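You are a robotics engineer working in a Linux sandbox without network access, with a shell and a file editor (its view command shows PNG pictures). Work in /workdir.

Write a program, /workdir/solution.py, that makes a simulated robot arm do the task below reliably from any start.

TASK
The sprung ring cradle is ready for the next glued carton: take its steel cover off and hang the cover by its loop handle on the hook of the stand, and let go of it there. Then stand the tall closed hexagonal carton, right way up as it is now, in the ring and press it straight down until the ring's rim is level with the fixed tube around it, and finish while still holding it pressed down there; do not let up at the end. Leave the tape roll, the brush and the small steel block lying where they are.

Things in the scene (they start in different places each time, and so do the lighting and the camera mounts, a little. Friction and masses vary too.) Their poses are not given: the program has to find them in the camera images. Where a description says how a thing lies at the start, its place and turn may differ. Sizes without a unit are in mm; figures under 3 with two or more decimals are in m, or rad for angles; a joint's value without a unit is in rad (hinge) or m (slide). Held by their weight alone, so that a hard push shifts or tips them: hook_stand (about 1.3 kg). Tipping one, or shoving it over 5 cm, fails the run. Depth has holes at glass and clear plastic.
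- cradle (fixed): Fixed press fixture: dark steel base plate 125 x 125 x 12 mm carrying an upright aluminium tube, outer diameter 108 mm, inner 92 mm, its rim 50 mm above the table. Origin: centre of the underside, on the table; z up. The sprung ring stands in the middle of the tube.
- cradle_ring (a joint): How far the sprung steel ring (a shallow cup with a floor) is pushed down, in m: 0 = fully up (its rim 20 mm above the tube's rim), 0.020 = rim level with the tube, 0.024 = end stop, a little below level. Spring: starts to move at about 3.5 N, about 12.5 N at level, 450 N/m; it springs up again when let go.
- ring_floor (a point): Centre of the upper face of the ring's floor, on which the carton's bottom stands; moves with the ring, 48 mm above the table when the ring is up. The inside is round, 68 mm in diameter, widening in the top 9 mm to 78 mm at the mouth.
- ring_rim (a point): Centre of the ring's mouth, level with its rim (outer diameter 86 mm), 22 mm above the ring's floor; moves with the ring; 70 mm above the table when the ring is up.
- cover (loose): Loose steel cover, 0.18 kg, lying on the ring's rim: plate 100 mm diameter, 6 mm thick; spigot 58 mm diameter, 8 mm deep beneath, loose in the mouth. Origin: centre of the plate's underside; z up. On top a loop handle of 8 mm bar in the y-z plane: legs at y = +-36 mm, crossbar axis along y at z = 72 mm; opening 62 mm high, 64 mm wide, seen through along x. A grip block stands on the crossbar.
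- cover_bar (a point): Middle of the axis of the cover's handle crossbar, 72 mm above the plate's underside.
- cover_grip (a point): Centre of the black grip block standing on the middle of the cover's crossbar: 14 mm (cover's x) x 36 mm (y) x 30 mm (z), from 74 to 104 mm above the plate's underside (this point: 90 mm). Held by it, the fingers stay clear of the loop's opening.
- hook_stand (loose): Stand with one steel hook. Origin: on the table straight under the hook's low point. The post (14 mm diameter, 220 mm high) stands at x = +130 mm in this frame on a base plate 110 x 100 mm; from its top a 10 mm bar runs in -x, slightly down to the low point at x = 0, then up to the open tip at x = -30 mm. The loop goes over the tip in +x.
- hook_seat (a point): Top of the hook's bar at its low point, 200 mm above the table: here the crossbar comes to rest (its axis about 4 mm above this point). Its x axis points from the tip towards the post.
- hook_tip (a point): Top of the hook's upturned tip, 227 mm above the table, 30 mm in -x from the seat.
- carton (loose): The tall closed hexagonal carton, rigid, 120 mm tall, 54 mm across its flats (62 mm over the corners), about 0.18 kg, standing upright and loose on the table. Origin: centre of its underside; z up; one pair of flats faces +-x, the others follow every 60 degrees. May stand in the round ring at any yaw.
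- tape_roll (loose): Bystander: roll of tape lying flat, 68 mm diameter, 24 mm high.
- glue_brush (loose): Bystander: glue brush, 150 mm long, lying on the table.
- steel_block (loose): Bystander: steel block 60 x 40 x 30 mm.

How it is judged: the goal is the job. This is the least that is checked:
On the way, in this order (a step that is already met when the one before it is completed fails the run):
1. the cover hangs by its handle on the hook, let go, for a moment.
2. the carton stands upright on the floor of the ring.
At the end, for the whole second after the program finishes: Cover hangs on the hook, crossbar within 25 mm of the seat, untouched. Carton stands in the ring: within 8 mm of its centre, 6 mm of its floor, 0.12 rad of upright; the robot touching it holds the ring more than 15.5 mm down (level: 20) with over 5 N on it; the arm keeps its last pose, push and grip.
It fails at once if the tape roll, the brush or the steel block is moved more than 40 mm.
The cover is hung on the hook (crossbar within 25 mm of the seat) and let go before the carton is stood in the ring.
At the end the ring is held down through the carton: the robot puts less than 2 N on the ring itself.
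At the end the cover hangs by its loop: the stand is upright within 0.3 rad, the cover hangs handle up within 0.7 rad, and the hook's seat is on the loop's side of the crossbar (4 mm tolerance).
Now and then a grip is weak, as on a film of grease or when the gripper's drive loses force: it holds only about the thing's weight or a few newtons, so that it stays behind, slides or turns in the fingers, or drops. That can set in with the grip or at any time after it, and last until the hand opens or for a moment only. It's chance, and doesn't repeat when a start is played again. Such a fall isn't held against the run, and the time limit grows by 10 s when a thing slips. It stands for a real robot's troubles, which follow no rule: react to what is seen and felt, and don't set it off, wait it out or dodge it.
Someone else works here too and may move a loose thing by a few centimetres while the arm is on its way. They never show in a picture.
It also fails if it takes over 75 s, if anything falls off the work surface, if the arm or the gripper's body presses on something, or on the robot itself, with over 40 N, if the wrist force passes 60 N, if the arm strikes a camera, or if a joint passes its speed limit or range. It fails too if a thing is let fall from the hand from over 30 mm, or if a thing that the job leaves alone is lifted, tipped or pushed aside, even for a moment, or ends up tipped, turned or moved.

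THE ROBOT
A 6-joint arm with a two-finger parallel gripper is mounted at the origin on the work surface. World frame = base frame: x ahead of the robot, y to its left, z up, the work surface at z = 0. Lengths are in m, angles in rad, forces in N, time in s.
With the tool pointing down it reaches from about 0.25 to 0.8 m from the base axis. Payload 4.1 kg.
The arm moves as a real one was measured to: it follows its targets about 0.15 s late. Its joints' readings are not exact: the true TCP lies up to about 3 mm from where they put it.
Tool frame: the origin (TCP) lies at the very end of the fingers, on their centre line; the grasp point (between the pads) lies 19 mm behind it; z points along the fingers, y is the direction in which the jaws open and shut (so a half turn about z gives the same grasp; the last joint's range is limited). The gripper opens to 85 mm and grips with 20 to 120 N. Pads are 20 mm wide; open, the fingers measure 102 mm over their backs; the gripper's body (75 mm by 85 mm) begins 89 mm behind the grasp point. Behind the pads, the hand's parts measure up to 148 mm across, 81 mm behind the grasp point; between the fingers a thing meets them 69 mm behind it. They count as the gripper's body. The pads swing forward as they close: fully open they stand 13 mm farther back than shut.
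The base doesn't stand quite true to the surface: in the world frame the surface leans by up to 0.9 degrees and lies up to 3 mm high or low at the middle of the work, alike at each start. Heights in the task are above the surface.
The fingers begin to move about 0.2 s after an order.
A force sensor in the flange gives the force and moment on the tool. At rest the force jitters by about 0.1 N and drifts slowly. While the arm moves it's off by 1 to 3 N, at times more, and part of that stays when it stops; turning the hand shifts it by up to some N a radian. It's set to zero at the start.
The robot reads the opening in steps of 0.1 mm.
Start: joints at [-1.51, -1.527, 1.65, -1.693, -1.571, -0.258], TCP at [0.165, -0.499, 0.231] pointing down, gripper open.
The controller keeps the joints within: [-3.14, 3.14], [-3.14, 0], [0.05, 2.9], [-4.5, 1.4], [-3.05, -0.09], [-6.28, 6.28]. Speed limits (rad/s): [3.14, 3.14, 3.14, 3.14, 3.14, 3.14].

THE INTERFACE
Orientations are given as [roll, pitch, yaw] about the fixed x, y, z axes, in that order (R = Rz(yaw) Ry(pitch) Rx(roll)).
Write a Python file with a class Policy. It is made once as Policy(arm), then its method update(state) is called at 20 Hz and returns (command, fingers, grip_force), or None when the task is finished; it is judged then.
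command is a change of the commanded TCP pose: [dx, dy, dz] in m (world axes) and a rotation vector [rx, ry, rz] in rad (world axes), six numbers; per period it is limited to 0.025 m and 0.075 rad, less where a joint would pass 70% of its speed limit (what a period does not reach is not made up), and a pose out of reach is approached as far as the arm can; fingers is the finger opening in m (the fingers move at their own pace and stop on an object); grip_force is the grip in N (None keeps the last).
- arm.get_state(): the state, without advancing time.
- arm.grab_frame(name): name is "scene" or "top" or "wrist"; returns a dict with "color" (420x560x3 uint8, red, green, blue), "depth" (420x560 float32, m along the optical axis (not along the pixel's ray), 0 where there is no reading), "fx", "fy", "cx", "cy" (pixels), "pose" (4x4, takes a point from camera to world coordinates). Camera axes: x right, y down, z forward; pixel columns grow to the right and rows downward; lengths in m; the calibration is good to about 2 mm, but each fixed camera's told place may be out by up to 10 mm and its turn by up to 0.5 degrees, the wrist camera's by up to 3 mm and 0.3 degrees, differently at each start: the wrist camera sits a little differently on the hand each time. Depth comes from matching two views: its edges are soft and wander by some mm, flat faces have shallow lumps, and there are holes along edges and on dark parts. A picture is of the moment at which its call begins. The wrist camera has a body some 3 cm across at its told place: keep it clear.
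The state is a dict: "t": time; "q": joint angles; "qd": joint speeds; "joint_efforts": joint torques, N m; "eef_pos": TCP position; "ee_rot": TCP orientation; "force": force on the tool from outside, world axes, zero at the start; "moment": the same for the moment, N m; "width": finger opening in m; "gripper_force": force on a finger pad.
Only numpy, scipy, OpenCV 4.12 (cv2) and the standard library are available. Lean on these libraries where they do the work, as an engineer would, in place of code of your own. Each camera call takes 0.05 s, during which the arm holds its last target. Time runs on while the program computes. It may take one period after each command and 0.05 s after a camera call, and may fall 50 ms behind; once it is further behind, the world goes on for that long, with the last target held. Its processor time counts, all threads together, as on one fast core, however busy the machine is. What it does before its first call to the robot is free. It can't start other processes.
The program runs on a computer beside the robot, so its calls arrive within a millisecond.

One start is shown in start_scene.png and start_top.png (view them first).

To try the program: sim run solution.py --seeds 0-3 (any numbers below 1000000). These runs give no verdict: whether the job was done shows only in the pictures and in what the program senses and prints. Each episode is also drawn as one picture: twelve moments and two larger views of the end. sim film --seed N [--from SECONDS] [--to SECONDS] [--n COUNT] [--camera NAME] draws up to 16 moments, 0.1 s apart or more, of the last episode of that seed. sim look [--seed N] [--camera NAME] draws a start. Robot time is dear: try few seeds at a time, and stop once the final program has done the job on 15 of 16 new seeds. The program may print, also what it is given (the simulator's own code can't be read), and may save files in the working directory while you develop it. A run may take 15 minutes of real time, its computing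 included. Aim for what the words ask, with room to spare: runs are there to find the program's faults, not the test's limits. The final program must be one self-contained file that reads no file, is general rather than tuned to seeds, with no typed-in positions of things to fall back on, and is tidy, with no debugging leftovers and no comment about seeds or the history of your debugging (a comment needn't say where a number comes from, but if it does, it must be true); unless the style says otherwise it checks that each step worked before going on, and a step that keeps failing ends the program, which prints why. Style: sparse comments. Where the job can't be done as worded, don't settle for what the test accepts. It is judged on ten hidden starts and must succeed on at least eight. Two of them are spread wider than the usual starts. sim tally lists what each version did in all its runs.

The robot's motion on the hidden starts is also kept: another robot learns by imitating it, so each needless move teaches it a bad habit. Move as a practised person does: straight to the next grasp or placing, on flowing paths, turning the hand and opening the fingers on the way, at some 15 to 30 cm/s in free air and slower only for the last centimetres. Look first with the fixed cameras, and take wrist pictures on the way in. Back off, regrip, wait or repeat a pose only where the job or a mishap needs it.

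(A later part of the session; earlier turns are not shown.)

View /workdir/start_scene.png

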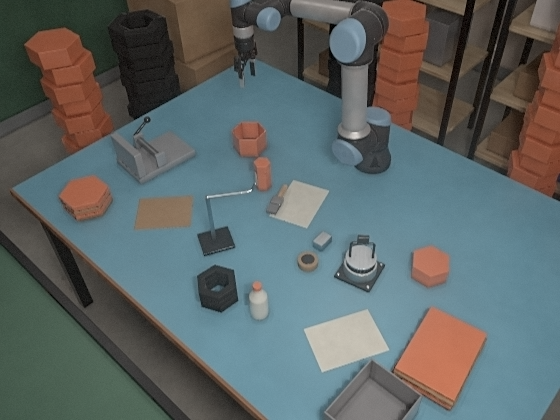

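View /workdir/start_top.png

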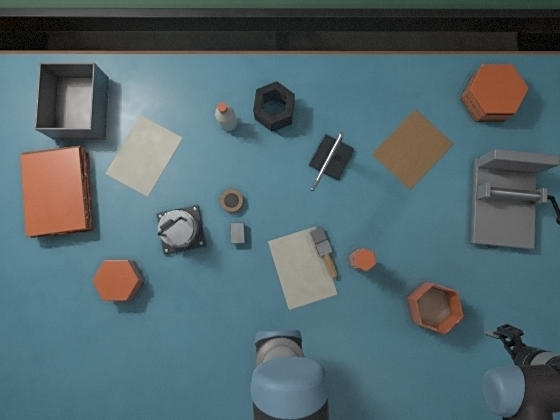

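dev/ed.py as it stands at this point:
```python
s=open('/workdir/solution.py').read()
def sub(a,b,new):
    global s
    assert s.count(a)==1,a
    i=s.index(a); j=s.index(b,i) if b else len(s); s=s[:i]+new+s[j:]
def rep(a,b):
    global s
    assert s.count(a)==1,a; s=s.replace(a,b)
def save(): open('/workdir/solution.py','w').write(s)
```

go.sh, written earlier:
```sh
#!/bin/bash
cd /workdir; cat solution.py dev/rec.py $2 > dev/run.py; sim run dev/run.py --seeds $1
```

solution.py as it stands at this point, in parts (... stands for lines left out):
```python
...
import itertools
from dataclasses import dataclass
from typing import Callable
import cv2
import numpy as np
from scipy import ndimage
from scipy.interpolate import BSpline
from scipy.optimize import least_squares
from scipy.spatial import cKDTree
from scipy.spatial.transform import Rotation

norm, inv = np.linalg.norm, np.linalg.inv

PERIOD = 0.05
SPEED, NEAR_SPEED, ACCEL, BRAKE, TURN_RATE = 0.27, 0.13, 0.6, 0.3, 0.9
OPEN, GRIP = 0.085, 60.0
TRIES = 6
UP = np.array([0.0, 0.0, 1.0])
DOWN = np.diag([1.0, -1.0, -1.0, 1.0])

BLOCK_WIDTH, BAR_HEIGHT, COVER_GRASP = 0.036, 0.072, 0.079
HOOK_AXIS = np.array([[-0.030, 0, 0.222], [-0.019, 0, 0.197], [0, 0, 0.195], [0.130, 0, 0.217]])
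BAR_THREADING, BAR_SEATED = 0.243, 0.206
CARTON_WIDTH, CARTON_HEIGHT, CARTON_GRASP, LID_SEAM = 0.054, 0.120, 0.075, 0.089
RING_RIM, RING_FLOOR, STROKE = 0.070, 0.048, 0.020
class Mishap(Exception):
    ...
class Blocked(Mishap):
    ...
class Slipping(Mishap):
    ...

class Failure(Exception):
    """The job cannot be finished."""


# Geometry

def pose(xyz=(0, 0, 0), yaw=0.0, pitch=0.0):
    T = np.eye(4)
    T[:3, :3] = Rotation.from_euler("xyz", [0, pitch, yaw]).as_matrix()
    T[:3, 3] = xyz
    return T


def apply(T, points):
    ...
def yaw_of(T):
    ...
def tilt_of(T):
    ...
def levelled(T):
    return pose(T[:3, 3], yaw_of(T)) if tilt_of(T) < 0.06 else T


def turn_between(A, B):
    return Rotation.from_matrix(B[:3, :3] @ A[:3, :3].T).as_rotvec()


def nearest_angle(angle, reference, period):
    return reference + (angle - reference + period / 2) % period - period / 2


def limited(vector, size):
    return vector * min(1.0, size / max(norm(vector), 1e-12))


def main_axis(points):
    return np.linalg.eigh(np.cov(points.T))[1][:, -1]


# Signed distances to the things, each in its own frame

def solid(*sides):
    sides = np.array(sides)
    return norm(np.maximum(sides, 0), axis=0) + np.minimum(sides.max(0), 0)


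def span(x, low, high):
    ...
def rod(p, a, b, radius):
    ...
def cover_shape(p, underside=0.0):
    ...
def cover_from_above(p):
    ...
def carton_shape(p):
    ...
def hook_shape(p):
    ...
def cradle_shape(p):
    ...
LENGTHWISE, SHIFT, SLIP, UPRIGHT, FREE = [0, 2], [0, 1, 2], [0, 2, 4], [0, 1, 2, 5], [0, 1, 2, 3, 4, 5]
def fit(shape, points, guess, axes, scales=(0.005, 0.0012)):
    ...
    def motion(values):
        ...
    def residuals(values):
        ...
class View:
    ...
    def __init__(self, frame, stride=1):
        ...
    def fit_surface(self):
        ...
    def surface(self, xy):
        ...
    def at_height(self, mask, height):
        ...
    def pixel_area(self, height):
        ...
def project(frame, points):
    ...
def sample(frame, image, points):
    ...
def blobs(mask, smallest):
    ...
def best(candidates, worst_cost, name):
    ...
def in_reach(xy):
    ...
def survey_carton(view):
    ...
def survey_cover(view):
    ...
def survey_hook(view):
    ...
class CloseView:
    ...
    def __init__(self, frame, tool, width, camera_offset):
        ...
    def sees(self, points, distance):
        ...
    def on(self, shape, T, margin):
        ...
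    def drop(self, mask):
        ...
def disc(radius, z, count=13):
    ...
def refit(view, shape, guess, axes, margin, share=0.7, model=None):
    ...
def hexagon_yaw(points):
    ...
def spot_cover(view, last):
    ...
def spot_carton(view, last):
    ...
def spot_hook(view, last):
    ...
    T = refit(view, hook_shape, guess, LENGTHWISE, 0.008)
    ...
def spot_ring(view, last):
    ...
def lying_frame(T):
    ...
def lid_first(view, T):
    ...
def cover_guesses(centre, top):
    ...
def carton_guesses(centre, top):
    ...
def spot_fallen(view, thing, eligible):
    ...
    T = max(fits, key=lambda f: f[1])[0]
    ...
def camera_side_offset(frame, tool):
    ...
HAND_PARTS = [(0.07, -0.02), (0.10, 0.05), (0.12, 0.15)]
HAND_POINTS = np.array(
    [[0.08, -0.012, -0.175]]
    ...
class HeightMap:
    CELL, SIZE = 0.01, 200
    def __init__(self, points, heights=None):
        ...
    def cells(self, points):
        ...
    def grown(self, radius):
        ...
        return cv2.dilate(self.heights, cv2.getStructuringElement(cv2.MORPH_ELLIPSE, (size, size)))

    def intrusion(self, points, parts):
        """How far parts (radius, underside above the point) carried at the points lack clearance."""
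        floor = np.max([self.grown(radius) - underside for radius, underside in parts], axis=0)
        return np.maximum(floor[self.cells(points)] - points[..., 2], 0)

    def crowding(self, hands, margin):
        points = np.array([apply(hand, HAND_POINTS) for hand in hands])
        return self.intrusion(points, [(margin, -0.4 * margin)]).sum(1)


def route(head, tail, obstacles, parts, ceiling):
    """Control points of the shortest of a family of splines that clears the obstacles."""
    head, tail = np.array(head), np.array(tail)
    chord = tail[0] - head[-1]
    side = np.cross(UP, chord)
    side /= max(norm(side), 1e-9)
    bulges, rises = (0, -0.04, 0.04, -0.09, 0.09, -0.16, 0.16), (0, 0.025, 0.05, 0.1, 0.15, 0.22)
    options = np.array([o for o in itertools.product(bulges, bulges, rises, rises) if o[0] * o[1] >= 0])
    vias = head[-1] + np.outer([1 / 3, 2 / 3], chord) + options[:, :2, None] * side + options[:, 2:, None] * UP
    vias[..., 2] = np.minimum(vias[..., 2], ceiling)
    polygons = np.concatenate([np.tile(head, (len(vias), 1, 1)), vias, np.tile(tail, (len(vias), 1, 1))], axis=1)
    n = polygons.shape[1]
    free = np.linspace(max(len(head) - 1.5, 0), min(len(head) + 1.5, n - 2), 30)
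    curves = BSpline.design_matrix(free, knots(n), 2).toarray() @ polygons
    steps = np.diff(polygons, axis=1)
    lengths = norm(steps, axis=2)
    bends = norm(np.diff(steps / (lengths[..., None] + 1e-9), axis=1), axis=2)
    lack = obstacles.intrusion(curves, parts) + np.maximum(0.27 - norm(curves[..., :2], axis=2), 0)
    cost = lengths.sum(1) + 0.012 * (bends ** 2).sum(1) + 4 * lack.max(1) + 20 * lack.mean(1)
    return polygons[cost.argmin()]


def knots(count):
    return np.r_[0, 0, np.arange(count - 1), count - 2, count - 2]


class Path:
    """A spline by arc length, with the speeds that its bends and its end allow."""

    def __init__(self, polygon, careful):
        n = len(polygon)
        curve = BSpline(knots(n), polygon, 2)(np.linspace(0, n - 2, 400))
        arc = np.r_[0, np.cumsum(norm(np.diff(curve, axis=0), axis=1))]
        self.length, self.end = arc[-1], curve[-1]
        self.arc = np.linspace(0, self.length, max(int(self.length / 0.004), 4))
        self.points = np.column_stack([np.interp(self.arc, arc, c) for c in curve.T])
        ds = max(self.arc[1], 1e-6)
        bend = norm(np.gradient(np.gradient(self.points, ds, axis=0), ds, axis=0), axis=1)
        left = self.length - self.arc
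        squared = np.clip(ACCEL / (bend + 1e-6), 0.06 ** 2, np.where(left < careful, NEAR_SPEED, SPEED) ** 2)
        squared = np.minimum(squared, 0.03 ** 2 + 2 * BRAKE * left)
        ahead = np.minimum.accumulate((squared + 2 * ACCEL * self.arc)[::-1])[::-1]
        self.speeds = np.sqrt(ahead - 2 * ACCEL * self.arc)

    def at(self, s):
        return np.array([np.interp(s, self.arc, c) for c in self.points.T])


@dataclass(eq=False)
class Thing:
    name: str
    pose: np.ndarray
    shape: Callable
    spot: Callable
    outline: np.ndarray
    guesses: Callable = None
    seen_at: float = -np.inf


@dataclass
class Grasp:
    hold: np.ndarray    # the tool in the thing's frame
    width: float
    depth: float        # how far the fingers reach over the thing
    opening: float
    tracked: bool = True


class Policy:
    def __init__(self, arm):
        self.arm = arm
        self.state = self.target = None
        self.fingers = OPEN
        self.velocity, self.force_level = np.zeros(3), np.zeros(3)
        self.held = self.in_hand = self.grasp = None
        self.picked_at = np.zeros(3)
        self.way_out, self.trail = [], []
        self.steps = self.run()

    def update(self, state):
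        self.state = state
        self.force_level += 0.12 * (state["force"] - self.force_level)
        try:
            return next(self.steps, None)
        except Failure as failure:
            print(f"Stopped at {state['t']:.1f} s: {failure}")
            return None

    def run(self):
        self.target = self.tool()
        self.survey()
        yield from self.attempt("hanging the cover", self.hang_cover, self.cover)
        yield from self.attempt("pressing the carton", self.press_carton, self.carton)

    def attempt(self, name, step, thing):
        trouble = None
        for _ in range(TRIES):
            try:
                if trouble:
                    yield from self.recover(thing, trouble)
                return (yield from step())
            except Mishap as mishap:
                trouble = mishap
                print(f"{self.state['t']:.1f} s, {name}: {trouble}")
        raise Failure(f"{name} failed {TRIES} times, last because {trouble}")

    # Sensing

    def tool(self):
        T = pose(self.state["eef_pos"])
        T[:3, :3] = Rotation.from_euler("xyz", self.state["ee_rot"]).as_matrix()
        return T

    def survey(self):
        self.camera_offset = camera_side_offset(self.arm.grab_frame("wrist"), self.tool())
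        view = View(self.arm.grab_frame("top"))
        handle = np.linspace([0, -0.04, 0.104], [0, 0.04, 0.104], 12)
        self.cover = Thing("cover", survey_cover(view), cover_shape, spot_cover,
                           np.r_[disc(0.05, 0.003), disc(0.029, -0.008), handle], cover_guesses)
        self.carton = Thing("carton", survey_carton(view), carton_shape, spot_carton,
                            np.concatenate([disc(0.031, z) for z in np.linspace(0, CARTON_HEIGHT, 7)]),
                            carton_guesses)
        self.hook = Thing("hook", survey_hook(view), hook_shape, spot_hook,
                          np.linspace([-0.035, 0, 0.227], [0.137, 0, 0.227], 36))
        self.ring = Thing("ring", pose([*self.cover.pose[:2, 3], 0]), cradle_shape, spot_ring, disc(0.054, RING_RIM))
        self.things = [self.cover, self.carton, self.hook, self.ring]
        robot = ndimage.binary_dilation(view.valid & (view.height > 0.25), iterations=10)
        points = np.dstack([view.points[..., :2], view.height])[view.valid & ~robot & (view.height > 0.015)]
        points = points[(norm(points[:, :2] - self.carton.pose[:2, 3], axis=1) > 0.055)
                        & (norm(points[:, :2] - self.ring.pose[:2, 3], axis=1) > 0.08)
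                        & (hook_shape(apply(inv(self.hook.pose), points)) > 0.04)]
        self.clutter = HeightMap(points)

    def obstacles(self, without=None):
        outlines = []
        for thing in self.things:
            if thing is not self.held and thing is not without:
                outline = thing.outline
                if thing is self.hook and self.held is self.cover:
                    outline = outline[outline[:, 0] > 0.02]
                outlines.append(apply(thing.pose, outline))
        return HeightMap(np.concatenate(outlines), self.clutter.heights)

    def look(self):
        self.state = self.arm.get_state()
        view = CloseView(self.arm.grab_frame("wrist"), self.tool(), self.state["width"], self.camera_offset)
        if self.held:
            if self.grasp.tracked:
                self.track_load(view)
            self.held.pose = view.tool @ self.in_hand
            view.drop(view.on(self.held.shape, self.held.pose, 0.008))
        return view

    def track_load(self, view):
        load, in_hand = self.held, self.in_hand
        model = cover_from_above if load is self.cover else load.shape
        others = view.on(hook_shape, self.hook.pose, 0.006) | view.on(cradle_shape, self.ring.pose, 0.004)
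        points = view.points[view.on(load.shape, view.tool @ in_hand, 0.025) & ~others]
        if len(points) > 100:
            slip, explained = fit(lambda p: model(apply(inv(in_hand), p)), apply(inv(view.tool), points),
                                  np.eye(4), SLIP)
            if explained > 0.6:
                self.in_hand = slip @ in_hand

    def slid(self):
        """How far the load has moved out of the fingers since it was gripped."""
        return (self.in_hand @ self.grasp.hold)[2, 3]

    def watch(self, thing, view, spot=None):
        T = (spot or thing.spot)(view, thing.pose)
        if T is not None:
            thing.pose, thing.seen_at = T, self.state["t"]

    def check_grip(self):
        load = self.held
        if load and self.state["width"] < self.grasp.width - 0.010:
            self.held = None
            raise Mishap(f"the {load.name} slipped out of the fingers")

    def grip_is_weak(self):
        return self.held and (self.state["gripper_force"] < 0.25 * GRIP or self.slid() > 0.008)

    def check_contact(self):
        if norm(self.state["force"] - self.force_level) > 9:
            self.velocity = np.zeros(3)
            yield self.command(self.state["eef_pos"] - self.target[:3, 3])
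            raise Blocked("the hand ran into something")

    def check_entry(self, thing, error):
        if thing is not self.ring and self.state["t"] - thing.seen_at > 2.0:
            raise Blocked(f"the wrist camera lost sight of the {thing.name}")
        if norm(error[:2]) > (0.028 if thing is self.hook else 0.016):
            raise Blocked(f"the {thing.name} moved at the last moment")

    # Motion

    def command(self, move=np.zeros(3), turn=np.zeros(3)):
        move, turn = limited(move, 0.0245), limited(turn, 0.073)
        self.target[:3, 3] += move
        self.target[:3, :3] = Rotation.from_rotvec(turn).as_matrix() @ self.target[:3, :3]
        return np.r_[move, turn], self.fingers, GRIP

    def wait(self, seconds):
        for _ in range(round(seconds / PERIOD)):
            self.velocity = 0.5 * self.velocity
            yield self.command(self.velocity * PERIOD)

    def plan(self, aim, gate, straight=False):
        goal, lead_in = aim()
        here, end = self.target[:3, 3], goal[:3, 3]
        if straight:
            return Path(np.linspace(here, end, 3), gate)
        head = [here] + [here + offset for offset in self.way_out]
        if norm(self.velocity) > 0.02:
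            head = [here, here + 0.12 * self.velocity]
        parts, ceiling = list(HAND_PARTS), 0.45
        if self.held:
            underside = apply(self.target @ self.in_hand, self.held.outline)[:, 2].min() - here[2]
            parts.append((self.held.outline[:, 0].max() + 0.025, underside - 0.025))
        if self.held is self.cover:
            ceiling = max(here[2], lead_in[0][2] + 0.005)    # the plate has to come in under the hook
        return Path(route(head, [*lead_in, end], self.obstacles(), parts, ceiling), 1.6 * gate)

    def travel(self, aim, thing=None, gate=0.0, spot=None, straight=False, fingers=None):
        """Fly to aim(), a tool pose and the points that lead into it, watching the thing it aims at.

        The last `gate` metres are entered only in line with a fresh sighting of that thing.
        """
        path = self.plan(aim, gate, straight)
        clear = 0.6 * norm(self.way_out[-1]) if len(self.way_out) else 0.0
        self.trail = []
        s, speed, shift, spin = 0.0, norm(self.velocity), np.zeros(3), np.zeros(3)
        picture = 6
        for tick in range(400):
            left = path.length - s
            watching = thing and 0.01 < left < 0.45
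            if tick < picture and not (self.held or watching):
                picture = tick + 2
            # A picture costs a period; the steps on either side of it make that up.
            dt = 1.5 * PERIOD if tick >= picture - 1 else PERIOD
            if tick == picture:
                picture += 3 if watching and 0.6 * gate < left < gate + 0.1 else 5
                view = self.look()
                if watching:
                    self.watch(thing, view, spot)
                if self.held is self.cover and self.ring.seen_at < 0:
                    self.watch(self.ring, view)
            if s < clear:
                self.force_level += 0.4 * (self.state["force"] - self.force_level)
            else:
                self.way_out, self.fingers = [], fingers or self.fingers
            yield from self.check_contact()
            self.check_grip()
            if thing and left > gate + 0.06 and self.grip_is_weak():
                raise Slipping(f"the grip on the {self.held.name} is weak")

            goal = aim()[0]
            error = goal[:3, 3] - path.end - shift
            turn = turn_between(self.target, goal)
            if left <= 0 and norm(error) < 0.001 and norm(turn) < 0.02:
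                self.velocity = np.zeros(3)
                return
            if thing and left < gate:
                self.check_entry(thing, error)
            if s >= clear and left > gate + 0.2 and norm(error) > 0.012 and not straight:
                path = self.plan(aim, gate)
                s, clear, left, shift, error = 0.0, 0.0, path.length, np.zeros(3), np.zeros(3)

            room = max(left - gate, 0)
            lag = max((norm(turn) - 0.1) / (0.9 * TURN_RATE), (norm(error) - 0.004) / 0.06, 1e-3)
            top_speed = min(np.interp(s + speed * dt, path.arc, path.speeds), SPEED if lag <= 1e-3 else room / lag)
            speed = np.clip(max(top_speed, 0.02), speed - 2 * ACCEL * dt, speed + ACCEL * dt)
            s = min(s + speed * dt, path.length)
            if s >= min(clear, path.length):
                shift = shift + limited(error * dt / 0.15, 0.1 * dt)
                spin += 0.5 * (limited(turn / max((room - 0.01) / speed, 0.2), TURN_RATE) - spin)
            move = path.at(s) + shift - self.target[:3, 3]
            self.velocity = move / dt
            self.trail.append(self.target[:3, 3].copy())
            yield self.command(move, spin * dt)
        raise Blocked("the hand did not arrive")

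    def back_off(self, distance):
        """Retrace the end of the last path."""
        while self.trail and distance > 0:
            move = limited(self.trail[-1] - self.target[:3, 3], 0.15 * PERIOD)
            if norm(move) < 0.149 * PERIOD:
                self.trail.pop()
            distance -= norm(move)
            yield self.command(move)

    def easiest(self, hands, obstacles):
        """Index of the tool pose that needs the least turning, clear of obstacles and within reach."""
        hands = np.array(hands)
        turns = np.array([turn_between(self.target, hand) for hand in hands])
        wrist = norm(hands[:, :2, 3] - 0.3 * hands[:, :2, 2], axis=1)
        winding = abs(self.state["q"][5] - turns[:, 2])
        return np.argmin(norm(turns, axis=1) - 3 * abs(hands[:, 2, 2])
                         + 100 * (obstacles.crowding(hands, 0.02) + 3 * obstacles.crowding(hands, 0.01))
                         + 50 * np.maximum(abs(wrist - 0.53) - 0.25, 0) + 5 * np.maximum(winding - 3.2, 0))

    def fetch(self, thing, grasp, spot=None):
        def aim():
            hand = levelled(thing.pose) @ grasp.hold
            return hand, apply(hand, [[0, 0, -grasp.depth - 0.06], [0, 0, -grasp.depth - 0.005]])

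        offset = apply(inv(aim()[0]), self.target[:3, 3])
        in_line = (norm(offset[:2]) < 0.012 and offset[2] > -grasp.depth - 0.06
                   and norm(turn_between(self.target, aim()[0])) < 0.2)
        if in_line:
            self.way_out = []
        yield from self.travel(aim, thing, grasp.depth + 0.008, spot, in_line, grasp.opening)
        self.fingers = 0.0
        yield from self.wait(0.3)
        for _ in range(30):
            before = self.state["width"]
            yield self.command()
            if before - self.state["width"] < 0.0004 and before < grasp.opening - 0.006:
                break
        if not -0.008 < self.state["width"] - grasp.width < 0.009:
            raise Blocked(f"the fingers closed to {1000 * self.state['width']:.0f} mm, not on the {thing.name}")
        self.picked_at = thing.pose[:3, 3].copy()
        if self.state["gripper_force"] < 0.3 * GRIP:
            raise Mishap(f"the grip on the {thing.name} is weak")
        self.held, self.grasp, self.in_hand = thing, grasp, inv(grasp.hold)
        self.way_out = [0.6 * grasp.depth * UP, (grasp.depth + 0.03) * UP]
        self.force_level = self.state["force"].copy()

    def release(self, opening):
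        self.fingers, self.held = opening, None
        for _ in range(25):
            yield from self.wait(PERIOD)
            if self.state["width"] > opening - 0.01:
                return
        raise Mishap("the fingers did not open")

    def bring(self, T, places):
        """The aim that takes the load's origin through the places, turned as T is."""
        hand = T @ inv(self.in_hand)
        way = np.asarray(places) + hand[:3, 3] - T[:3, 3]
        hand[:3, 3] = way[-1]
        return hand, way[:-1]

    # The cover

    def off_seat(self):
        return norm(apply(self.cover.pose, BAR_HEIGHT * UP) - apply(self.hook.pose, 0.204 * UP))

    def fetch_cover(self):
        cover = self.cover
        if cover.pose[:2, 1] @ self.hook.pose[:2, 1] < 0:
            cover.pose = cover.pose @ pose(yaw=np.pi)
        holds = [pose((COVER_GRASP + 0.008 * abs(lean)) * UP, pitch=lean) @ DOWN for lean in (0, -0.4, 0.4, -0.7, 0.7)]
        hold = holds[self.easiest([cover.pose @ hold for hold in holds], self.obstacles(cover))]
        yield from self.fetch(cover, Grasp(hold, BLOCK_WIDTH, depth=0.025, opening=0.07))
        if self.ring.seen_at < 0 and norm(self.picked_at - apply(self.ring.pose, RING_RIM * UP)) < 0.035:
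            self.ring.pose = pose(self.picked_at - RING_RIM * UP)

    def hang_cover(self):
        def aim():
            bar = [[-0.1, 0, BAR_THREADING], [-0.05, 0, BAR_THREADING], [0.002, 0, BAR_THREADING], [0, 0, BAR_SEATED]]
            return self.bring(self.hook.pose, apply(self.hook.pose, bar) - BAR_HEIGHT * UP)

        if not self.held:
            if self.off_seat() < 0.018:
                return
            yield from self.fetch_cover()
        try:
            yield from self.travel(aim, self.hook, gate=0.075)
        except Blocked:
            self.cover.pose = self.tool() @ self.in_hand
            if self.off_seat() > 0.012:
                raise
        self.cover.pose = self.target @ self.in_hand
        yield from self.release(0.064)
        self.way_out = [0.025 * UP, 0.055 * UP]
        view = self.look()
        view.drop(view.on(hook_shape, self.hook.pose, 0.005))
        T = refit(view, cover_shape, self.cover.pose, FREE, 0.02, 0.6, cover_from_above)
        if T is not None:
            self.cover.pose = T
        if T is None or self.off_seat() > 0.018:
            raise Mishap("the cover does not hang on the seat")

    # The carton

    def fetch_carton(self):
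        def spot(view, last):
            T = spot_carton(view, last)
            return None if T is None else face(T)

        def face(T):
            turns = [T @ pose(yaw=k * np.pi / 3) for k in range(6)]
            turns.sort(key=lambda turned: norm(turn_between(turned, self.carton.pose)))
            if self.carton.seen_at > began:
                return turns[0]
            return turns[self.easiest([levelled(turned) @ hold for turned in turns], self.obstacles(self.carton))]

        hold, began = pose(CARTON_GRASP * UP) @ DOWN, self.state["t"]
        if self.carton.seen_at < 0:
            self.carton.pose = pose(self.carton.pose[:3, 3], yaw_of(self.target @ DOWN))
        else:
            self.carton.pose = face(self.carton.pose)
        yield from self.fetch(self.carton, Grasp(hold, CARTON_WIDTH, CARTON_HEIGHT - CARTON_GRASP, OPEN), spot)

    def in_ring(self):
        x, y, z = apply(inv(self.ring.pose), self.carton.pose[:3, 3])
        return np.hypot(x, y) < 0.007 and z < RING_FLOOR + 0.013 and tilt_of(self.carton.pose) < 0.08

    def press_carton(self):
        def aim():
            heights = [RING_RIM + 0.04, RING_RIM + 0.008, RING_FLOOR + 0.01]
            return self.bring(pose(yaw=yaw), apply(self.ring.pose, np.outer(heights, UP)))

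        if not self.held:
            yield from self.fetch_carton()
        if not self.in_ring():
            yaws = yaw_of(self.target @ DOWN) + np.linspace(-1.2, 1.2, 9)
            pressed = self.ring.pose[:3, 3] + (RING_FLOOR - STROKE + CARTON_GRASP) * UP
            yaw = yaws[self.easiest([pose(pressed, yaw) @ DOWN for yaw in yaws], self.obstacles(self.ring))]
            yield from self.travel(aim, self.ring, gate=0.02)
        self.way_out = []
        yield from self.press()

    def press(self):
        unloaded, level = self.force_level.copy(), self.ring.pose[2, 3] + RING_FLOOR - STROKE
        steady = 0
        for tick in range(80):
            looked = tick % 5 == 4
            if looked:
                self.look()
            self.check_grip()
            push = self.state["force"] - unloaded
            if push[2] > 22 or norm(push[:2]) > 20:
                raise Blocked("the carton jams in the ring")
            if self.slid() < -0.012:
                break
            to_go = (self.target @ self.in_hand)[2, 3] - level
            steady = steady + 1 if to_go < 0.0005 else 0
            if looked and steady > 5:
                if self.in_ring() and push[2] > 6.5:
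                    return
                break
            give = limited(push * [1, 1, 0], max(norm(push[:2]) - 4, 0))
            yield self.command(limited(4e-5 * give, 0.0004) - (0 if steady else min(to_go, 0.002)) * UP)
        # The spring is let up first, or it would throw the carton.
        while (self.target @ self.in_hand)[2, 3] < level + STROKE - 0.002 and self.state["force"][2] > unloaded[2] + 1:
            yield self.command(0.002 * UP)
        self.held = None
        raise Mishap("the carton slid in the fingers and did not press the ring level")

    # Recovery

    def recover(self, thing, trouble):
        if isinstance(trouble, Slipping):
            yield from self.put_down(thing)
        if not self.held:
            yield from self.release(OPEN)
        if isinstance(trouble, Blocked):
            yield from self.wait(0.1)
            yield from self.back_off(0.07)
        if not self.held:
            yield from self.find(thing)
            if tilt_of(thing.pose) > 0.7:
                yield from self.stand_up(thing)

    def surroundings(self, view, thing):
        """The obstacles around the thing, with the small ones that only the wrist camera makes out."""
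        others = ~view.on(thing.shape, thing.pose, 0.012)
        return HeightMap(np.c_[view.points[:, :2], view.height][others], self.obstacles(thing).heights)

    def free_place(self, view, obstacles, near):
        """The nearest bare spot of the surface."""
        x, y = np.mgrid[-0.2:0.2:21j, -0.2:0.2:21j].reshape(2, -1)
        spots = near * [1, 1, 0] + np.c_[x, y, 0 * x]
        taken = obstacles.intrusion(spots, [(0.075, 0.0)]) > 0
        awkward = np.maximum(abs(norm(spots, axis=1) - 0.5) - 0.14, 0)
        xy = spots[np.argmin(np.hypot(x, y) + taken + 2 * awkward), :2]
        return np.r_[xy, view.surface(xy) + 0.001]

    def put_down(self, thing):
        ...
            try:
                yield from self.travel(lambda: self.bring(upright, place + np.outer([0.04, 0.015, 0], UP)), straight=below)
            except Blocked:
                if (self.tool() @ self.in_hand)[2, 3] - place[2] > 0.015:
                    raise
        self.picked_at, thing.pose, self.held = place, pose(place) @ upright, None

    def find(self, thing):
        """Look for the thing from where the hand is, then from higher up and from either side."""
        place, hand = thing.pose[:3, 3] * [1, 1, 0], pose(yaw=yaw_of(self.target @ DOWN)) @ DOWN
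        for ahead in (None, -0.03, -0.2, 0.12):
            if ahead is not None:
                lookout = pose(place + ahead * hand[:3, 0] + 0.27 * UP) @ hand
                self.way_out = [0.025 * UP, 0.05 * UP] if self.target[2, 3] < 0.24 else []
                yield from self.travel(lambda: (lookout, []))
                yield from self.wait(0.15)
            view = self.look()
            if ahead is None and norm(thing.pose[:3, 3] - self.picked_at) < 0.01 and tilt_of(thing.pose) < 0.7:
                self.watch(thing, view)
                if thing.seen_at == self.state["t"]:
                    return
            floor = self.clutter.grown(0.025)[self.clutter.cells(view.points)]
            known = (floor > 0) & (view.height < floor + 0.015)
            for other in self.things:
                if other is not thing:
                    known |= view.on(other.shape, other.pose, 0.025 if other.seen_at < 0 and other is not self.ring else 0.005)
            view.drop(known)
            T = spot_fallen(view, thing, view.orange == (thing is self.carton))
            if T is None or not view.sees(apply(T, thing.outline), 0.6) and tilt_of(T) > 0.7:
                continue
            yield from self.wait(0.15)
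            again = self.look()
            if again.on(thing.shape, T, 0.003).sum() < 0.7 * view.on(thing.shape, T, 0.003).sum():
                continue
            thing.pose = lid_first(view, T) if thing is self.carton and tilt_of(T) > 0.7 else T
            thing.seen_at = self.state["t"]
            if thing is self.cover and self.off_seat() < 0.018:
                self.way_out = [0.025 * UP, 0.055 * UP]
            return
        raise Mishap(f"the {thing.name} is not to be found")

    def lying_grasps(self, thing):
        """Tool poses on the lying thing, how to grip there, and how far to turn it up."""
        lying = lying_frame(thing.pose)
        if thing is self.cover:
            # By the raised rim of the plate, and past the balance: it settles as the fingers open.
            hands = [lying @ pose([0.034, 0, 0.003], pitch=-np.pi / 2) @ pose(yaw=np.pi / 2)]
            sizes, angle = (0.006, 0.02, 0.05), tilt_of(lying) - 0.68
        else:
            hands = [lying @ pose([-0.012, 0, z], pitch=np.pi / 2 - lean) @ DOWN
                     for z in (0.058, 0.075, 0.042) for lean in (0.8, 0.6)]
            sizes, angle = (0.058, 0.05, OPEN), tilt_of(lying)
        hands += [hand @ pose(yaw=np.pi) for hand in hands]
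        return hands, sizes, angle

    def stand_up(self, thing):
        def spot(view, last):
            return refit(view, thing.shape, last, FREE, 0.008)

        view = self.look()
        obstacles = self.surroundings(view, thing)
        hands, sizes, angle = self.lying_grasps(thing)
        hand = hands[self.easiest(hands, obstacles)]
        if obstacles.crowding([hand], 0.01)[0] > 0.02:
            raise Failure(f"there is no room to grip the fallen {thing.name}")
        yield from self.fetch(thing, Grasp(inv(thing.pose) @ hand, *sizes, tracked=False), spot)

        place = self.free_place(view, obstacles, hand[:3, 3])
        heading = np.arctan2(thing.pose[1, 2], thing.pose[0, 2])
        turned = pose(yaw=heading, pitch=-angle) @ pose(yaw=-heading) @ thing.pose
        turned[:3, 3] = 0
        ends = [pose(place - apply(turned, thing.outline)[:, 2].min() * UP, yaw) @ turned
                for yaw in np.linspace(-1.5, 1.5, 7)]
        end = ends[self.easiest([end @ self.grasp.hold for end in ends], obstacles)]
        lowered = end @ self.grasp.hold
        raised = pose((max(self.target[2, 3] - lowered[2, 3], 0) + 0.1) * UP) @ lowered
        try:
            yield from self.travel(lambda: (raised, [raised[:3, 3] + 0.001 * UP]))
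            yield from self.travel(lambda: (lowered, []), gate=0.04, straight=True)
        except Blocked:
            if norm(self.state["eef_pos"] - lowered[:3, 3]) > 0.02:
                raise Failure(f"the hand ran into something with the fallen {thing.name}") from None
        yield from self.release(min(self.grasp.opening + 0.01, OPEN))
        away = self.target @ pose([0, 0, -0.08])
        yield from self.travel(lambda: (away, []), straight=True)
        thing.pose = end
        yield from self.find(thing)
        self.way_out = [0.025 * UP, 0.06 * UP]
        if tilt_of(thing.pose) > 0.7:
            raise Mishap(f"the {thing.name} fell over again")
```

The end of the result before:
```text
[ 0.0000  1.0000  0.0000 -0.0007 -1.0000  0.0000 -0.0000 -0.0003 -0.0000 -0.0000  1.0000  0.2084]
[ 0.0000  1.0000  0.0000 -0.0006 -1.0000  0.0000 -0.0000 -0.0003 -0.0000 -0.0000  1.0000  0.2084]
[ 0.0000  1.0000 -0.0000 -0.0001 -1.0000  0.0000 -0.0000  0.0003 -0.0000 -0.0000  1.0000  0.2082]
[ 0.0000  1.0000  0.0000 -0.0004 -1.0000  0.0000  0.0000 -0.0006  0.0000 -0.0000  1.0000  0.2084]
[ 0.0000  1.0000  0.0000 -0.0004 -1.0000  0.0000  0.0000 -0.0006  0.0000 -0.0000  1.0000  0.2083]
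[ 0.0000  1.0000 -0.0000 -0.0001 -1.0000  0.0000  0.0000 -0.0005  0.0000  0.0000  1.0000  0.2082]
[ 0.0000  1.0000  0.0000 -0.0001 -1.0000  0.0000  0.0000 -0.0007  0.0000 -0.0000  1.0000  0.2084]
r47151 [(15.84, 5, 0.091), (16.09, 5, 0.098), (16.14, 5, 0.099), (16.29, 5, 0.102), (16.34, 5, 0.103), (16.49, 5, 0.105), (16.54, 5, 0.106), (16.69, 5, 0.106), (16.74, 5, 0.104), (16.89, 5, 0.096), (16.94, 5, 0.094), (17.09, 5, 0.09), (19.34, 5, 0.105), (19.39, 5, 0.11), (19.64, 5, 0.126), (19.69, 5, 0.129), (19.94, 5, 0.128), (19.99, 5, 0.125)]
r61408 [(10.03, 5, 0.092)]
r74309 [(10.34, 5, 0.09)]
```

```bash
cd /workdir/dev; python3 - <<'E'
from ed import *
rep('''UP = np.array''','''JOINT_STEP = 0.1    # rad per period, just short of where the controller would clip a command
# Denavit-Hartenberg d, a and alpha of the arm's first five links.
LINKS = [(0.1625, 0, np.pi / 2), (0, -0.425, 0), (0, -0.3922, 0), (0.1333, 0, np.pi / 2), (0.0997, 0, -np.pi / 2)]
UP = np.array''')
rep('''def pose(xyz=(0, 0, 0), yaw=0.0, pitch=0.0):''','''def pose(xyz=(0, 0, 0), yaw=0.0, pitch=0.0, roll=0.0):''')
rep('[0, pitch, yaw]).as_matrix()','[roll, pitch, yaw]).as_matrix()')
sub('def nearest_angle','def limited','')
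rep('''# Signed distances''','''def jacobian(q, tcp):
    frames = [pose(yaw=np.pi)]
    for angle, (d, a, alpha) in zip(q, LINKS):
        frames.append(frames[-1] @ pose(d * UP, angle) @ pose([a, 0, 0], roll=alpha))
    axes, origins = np.array(frames)[:, :3, 2], np.array(frames)[:, :3, 3]
    return np.c_[np.cross(axes, tcp - origins), axes].T


# Signed distances''')
sub('''        T = pose(self.state["eef_pos"])''','    def survey(self)','''        return pose(self.state["eef_pos"], *self.state["ee_rot"][::-1])

''')
sub('    def command(self','    def wait(self','''    def feasible(self, move, turn):
        """The share of a step that the controller will carry out in one period."""
        joints = np.linalg.lstsq(jacobian(self.state["q"], self.state["eef_pos"]), np.r_[move, turn], rcond=None)[0]
        return 1 / max(1, norm(move) / 0.0245, norm(turn) / 0.073, abs(joints).max() / JOINT_STEP)

    def command(self, move=np.zeros(3), turn=np.zeros(3)):
        step = np.r_[move, turn] * self.feasible(move, turn)
        self.target[:3, 3] += step[:3]
        self.target[:3, :3] = Rotation.from_rotvec(step[3:]).as_matrix() @ self.target[:3, :3]
        return step, self.fingers, GRIP

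    def stop(self, reason):
        """Take back what the arm has not yet followed of its target."""
        self.velocity = np.zeros(3)
        yield self.command(self.state["eef_pos"] - self.target[:3, 3])
        raise Blocked(reason)

''')
sub('    def check_contact(self','    def check_entry','')
rep('''            yield from self.check_contact()
''','''            if norm(self.state["force"] - self.force_level) > 9:
                yield from self.stop("the hand ran into something")
''')
rep('''            if thing and left < gate:
                self.check_entry(thing, error)
''','''            if left > gate:
                self.free_force = self.force_level.copy()
            elif thing:
                self.check_entry(thing, error)
''')
rep('self.velocity, self.force_level = np.zeros(3), np.zeros(3)','self.velocity, self.force_level, self.free_force = np.zeros((3, 3))')
rep('''            s = min(s + speed * dt, path.length)
            if s >= min(clear, path.length):
                shift = shift + limited(error * dt / 0.15, 0.1 * dt)
                spin += 0.5 * (limited(turn / max((room - 0.01) / speed, 0.2), TURN_RATE) - spin)
            move = path.at(s) + shift - self.target[:3, 3]
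''','''            nudge = np.zeros(3)
            if s >= min(clear, path.length):
                nudge = limited(error * dt / 0.15, 0.1 * dt)
                spin += 0.5 * (limited(turn / max((room - 0.01) / speed, 0.2), TURN_RATE) - spin)
            dt *= self.feasible(path.at(s + speed * dt) - path.at(s) + nudge, spin * dt)
            s, shift = min(s + speed * dt, path.length), shift + nudge
            move = path.at(s) + shift - self.target[:3, 3]
''')
rep('''            self.velocity = move / dt
''','''            self.velocity = limited(move / dt, SPEED)
''')
sub('    def slid(self)','    def watch(self','')
rep('''                self.in_hand = slip @ in_hand
''','''                self.in_hand = slip @ in_hand
                self.slides.append((self.in_hand @ self.grasp.hold)[2, 3])
''')
rep('''        return self.held and (self.state["gripper_force"] < 0.25 * GRIP or self.slid() > 0.008)
''','''        """A slip that has stopped and left enough between the pads does not count."""
        slid = self.slides[-1]
        still_sliding = np.diff(self.slides[-3:]).min() > 0.0015
        left_behind = slid > 0.008 and norm(self.held.pose[:3, 3] - self.picked_at) < 0.008
        return (self.state["gripper_force"] < 0.25 * GRIP or still_sliding or left_behind
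                or slid > 0.6 * self.grasp.depth)
''')
rep('if thing and left > gate + 0.06 and self.grip_is_weak()','if thing and self.held and left > gate + 0.06 and self.grip_is_weak()')
rep('''thing, grasp, inv(grasp.hold)
''','''thing, grasp, inv(grasp.hold)
        self.slides = [0.0, 0.0]
''')
rep('self.way_out, self.trail = [], []\n        self.steps','self.way_out, self.trail, self.slides = [], [], []\n        self.steps')
rep('''            if self.state["width"] > opening - 0.01:
''','''            if self.state["width"] > opening - 0.01:
                self.force_level = self.state["force"].copy()
''')
sub('    def press(self)','    # Recovery','''    def press(self):
        def depth(tool):
            return self.ring.pose[2, 3] + RING_FLOOR - (tool @ self.in_hand)[2, 3]

        steady = 0
        for tick in range(80):
            looked = tick % 5 == 4
            if looked:
                self.look()
            self.check_grip()
            push = self.state["force"] - self.free_force
            spring = np.interp(depth(self.tool()), [-0.003, -0.001, STROKE], [0, 3.5, 12.5])
            if push[2] > spring + 6 or norm(push[:2]) > 20:
                yield from self.stop("the carton jams in the ring")
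            if self.slides[-1] < -0.012:
                break
            to_go = STROKE - depth(self.target)
            steady = steady + 1 if to_go < 0.0005 else 0
            if looked and steady > 5:
                if self.in_ring() and abs(depth(self.tool()) - STROKE) < 0.0015 and push[2] > 7:
                    return
                break
            give = limited(push * [1, 1, 0], max(norm(push[:2]) - 4, 0))
            yield self.command(limited(4e-5 * give, 0.0004) - np.clip(to_go, 0, 0.002) * UP)
        # The spring is let up first, or it would throw the carton.
        self.look()
        for _ in range(int(depth(self.target) / 0.002)):
            yield self.command(0.002 * UP)
        self.held, self.picked_at = None, apply(self.ring.pose, RING_FLOOR * UP)
        self.carton.pose = pose(self.picked_at, yaw_of(self.carton.pose))
        raise Mishap("the carton slid in the fingers and did not press the ring level")

''')
rep('''            if T is None or not view.sees(apply(T, thing.outline), 0.6) and tilt_of(T) > 0.7:
                continue
''','''            if T is None:
                continue
            outline = apply(T, thing.outline)
            sunk = np.min(outline[:, 2] - view.surface(outline[:, :2])) < -0.01
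            if sunk or (tilt_of(T) > 0.7 and not view.sees(outline, 0.6)):
                continue
''')
rep('''            hands = [lying @ pose([0.034, 0, 0.003], pitch=-np.pi / 2) @ pose(yaw=np.pi / 2)]
''','''            hands = [lying @ pose(yaw=round_rim) @ pose([0.034, 0, 0.003], pitch=-np.pi / 2) @ pose(yaw=np.pi / 2)
                     for round_rim in (0, -0.4, 0.4, -0.75, 0.75)]
''')
rep('''        place = self.free_place(view, obstacles, hand[:3, 3])
''','''        place = self.free_place(view, obstacles, hand[:3, 3]) + 0.006 * UP
''')
rep('''        thing.pose = end
        yield from self.find(thing)
        self.way_out = [0.025 * UP, 0.06 * UP]
''','''        thing.pose = end
        yield from self.find(thing, from_here=False)
''')
rep('def find(self, thing):','def find(self, thing, from_here=True):')
rep('for ahead in (None, -0.03, -0.2, 0.12):','for ahead in (None, -0.03, -0.2, 0.12)[not from_here:]:')
rep('''                yield from self.wait(0.15)
            view = self.look()
''','''                yield from self.wait(0.45)
                self.target = self.tool()
            view = self.look()
''')
save()
E
cd ..; dev/go.sh 25,28,29,30 dev/drop.py | grep -v drawn
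```

```text
seed 25: ran (52.26 s, 0.61 s of it while the program computed)
  peaks (forces smoothed over 0.04 s; joint_speed as a share of its limit): {'wrist_N': 17.46, 'joint_speed': 0.39}
  printed:
    dir /workdir/data/r47151
    inject cover 4.42
    4.7 s, hanging the cover: the grip on the cover is weak
    5.0 s, hanging the cover: the cover slipped out of the fingers
    inject carton 28.26
    28.6 s, pressing the carton: the grip on the carton is weak
    28.9 s, pressing the carton: the carton slipped out of the fingers
seed 28: ran (41.89 s, 0.59 s of it while the program computed)
  peaks (forces smoothed over 0.04 s; joint_speed as a share of its limit): {'wrist_N': 10.01, 'joint_speed': 0.45}
  printed:
    dir /workdir/data/r28856
    inject cover 6.72
    7.0 s, hanging the cover: the grip on the cover is weak
    7.3 s, hanging the cover: the cover slipped out of the fingers
    inject carton 31.59
    32.2 s, pressing the carton: the carton slipped out of the fingers
seed 29: ran (49.64 s, 0.69 s of it while the program computed)
  peaks (forces smoothed over 0.04 s; joint_speed as a share of its limit): {'wrist_N': 16.68, 'joint_speed': 0.37}
  printed:
    dir /workdir/data/r81525
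    inject cover 5.83
    6.4 s, hanging the cover: the cover slipped out of the fingers
    inject carton 30.74
    31.0 s, pressing the carton: the grip on the carton is weak
    31.3 s, pressing the carton: the carton slipped out of the fingers
seed 30: ran (18.49 s, 0.24 s of it while the program computed)
  peaks (forces smoothed over 0.04 s; joint_speed as a share of its limit): {'wrist_N': 11.76, 'joint_speed': 0.32}
  printed:
    dir /workdir/data/r01919
    inject cover 4.41
    4.7 s, hanging the cover: the grip on the cover is weak
    5.0 s, hanging the cover: the cover slipped out of the fingers
    inject carton 15.59
    15.9 s, pressing the carton: the grip on the carton is weak
    16.2 s, pressing the carton: the carton slipped out of the fingers
    Stopped at 17.1 s: there is no room to grip the fallen carton
4 run
```

View /workdir/pics/film_56_30.png

```bash
cd /workdir; ls -t pics | head -5; python3 - <<'E'
import cv2,glob,os,numpy as np
fs=sorted(glob.glob('pics/film_*'),key=os.path.getmtime)[-4:]; print(fs)
cv2.imwrite('pics/d.png',np.vstack([cv2.imread(f)[675:] for f in sorted(fs)]))
E
```

View /workdir/pics/d.png

```text
The path /workdir/pics/film_56_30.png does not exist. Please provide a valid path.
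```

```text
film_57_30.png
film_57_29.png
film_57_28.png
film_57_25.png
part_2_25.png
['pics/film_57_25.png', 'pics/film_57_28.png', 'pics/film_57_29.png', 'pics/film_57_30.png']
```

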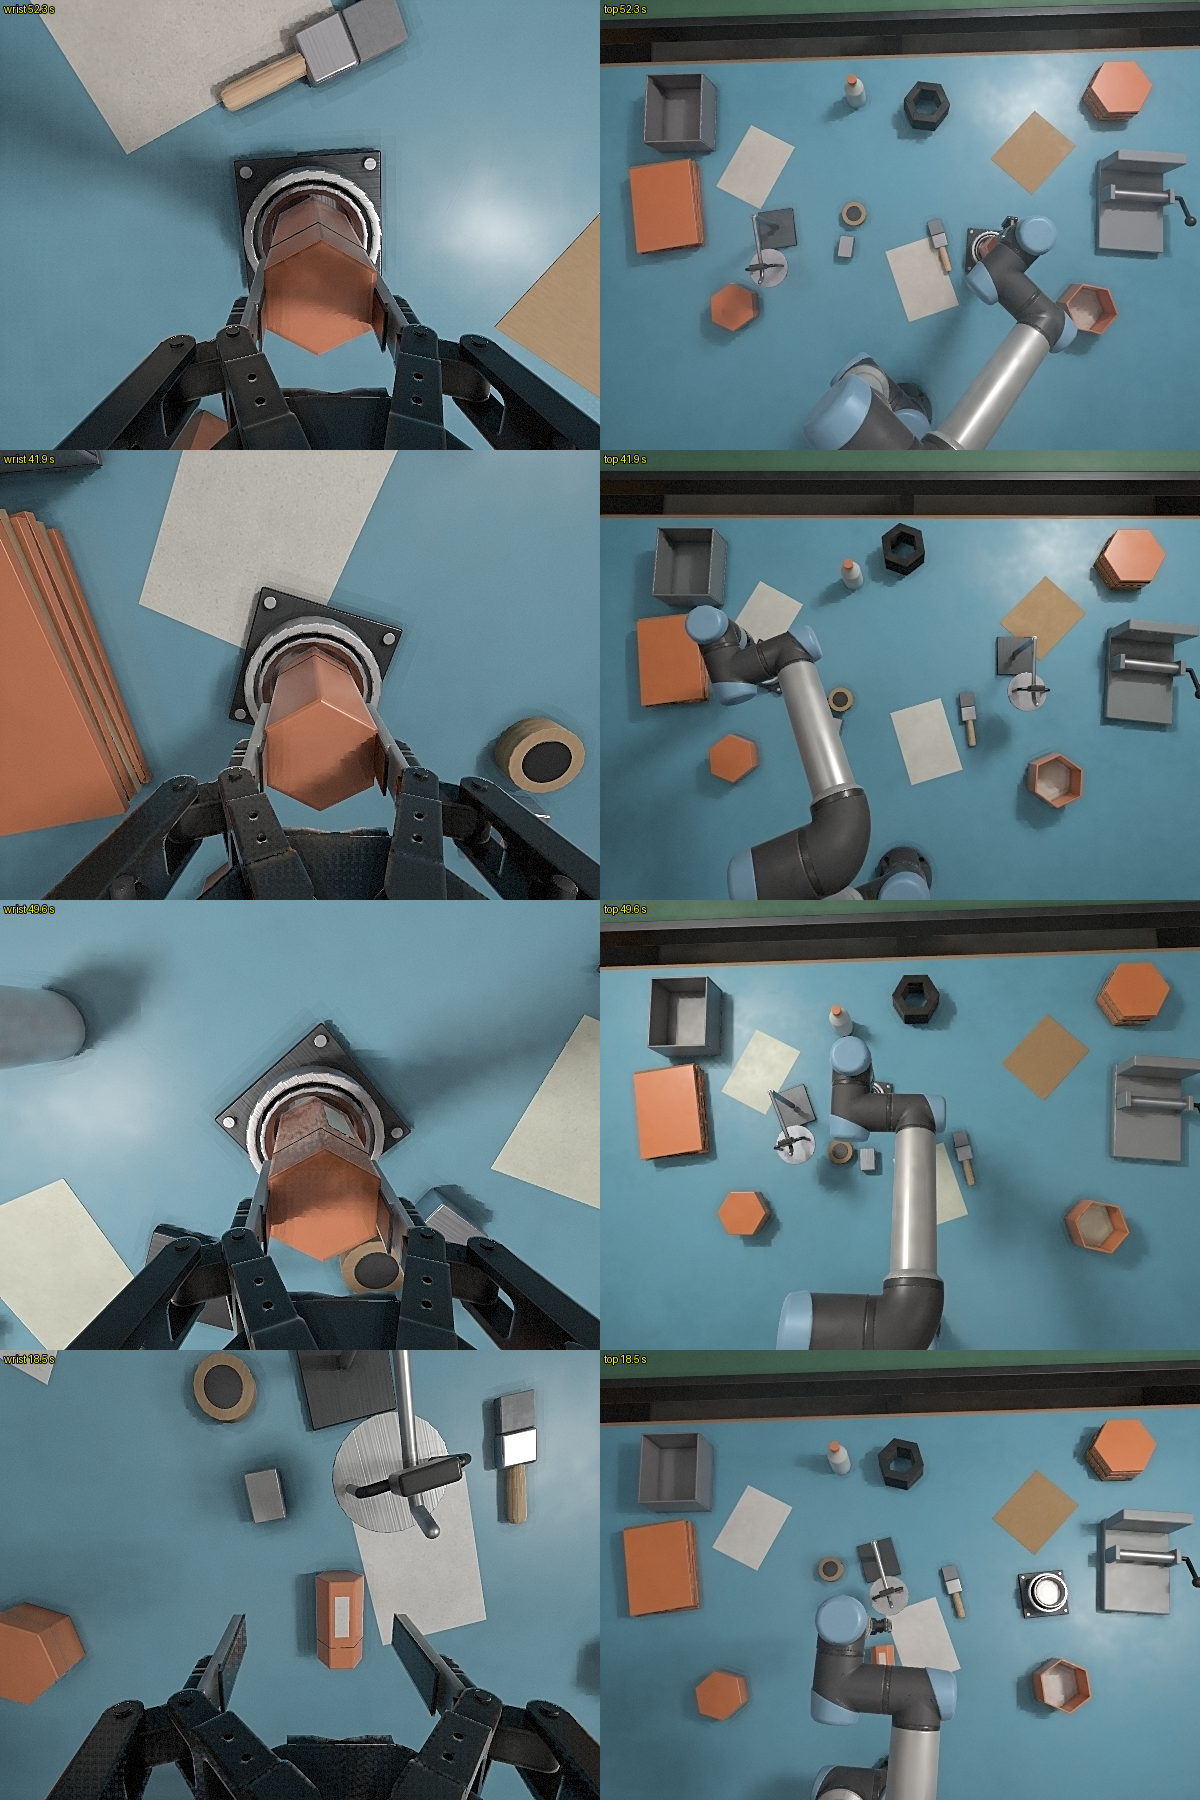

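```bash
cd /workdir/dev; python3 - <<'E'
from ed import *
sub('    def crowding(self','def route(','''    def crowding(self, hands, margin):
        """How far tool poses cut into obstacles, or take the wrist too near the base or too far out."""
        hands = np.array(hands)
        points = np.array([apply(hand, HAND_POINTS) for hand in hands])
        wrist = norm(hands[:, :2, 3] - 0.3 * hands[:, :2, 2], axis=1)
        return self.intrusion(points, [(margin, -0.4 * margin)]).sum(1) + np.maximum(abs(wrist - 0.53) - 0.27, 0)


''')
rep('''        wrist = norm(hands[:, :2, 3] - 0.3 * hands[:, :2, 2], axis=1)
        winding''','''        winding''')
rep('''                         + 50 * np.maximum(abs(wrist - 0.53) - 0.25, 0) + 5 * np.maximum(winding - 3.2, 0))''','''                         + 5 * np.maximum(winding - 3.2, 0))''')
rep('''            if tilt_of(thing.pose) > 0.7:
                yield from self.stand_up(thing)
''','''            for _ in range(2):
                if tilt_of(thing.pose) > LYING:
                    yield from self.stand_up(thing)
            if tilt_of(thing.pose) > LYING:
                raise Mishap(f"the {thing.name} still lies on its side")
''')
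sub('    def lying_grasps(','        lowered = end @','''    def lying_grasps(self, thing):
        """In order of preference: tool poses on the lying thing, the grip's sizes, and how far to turn it up."""
        def both_ways(hands):
            return [hand @ pose(yaw=flip) for hand in hands for flip in (0, np.pi)]

        lying = lying_frame(thing.pose)
        if thing is self.cover:
            # By the raised rim of the plate, and past the balance: it settles as the fingers open.
            hands = [lying @ pose(yaw=round_rim) @ pose([0.034, 0, 0.003], pitch=-np.pi / 2) @ pose(yaw=np.pi / 2)
                     for round_rim in (0, -0.4, 0.4, -0.75, 0.75)]
            yield both_ways(hands), (0.006, 0.02, 0.05), tilt_of(lying) - 0.68
            return
        for leans, angle in (((0.8, 0.6), tilt_of(lying)), ((0, -0.35), 0.0)):
            hands = [lying @ pose([-0.012, 0, z], pitch=np.pi / 2 - lean) @ DOWN
                     for z in (0.058, 0.075, 0.042) for lean in leans]
            yield both_ways(hands), (0.058, 0.05, OPEN), angle

    def stand_up(self, thing):
        """Turn a lying thing upright, or, where the hand has no room for that, lay it where it has."""
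        def spot(view, last):
            return refit(view, thing.shape, last, FREE, 0.008)

        view = self.look()
        obstacles = self.surroundings(view, thing)
        righting = None
        for hands, sizes, angle in self.lying_grasps(thing):
            hand = hands[self.easiest(hands, obstacles)]
            hold = inv(thing.pose) @ hand
            righting = hold if righting is None else righting
            if obstacles.crowding([hand], 0.01)[0] < 0.02:
                break
        else:
            raise Failure(f"there is no room to grip the fallen {thing.name}")
        yield from self.fetch(thing, Grasp(hold, *sizes, tracked=False), spot)

        place = self.free_place(view, obstacles, hand[:3, 3], 0.075 if angle else 0.1) + 0.006 * UP
        heading = np.arctan2(thing.pose[1, 2], thing.pose[0, 2])
        turned = pose(yaw=heading, pitch=-angle) @ pose(yaw=-heading) @ thing.pose
        turned[:3, 3] = 0
        outline = apply(turned, thing.outline)
        turned[:3, 3] = -np.r_[outline[:, :2].mean(0), outline[:, 2].min()]
        ends = [pose(place, yaw) @ turned for yaw in np.linspace(-2, 2, 9)]
        end = ends[self.easiest([end @ righting for end in ends], obstacles)]
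''')
rep('lowered = end @ self.grasp.hold','lowered = end @ hold')
rep('''        if tilt_of(thing.pose) > 0.7:
            raise Mishap(f"the {thing.name} fell over again")
''','')
rep('def free_place(self, view, obstacles, near):','def free_place(self, view, obstacles, near, radius=0.075):')
rep('[(0.075, 0.0)]','[(radius, 0.0)]')
import ed
ed.s=ed.s.replace('tilt_of(T) > 0.7','tilt_of(T) > LYING').replace('tilt_of(thing.pose) < 0.7','tilt_of(thing.pose) < LYING')
rep('TRIES = 6\n','TRIES = 6\nLYING = 0.7    # tilt from which a thing counts as fallen over\n')
save()
E
cat > weak.py <<'E'

def inject(s, st):
    # fake a loss of pad force in mid-air, once per thing
    s.faked = getattr(s, "faked", set())
    if s.held and s.held.name not in s.faked and norm(s.held.pose[:2,3]-s.picked_at[:2]) > 0.06:
        s.faked.add(s.held.name); s.fake_until = st["t"] + 0.3; print("fake weak", round(st["t"], 2))
    if st["t"] < getattr(s, "fake_until", 0):
        st["gripper_force"] = 5.0
        g = s.arm.get_state
def override(s, st, r):
    # the fingers barely touch during the first press, until they are opened
    ph = getattr(s, "ph", 0)
    if ph == 0 and s.held is s.carton and s.in_ring() and st["force"][2] - s.free_force[2] > 3:
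        s.ph = 1; print("press slip", round(st["t"], 2))
    if ph == 1:
        if r[1] > 0.06: s.ph = 2
        else: return r[0], 0.0545, r[2]
    return r
E
cd ..; dev/go.sh 30 dev/drop.py | grep -v drawn;  dev/go.sh 31-33 dev/weak.py
```

```text
seed 30: ran (35.89 s, 0.24 s of it while the program computed)
  peaks (forces smoothed over 0.04 s; joint_speed as a share of its limit): {'wrist_N': 17.73, 'joint_speed': 0.53}
  printed:
    dir /workdir/data/r01919
    inject cover 4.42
    4.7 s, hanging the cover: the grip on the cover is weak
    5.0 s, hanging the cover: the cover slipped out of the fingers
    inject carton 15.64
    15.9 s, pressing the carton: the grip on the carton is weak
    16.2 s, pressing the carton: the carton slipped out of the fingers
1 run
seed 31: ran (27.22 s, 0.07 s of it while the program computed)
  peaks (forces smoothed over 0.04 s; joint_speed as a share of its limit): {'wrist_N': 11.39, 'joint_speed': 0.2}; upsets: ['hook_stand was moved 18 mm at 10.7 s']
  printed:
    dir /workdir/data/r98079
    fake weak 4.53
    4.5 s, hanging the cover: the grip on the cover is weak
    fake weak 15.88
    15.9 s, pressing the carton: the grip on the carton is weak
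    18.8 s, pressing the carton: the grip on the carton is weak
    press slip 22.77
    23.3 s, pressing the carton: the carton slid in the fingers and did not press the ring level
seed 32: ran (32.62 s, 0.07 s of it while the program computed)
  peaks (forces smoothed over 0.04 s; joint_speed as a share of its limit): {'wrist_N': 13.18, 'joint_speed': 0.4}
  printed:
    dir /workdir/data/r47954
    fake weak 5.08
    5.1 s, hanging the cover: the grip on the cover is weak
    fake weak 17.38
    17.4 s, pressing the carton: the grip on the carton is weak
    press slip 22.98
    23.9 s, pressing the carton: the carton slid in the fingers and did not press the ring level
    26.0 s, pressing the carton: the carton slid in the fingers and did not press the ring level
    28.7 s, pressing the carton: the carton slid in the fingers and did not press the ring level
seed 33: ran (27.93 s, 0.08 s of it while the program computed)
  peaks (forces smoothed over 0.04 s; joint_speed as a share of its limit): {'wrist_N': 12.32, 'joint_speed': 0.27}
  printed:
    dir /workdir/data/r80534
    fake weak 4.18
    4.2 s, hanging the cover: the grip on the cover is weak
    7.0 s, hanging the cover: the grip on the cover is weak
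    fake weak 17.63
    17.6 s, pressing the carton: the grip on the carton is weak
    press slip 23.18
    24.0 s, pressing the carton: the carton slid in the fingers and did not press the ring level
seed 31 drawn, picture: /workdir/pics/film_61_31.png
seed 32 drawn, picture: /workdir/pics/film_61_32.png
seed 33 drawn, picture: /workdir/pics/film_61_33.png
3 run
```

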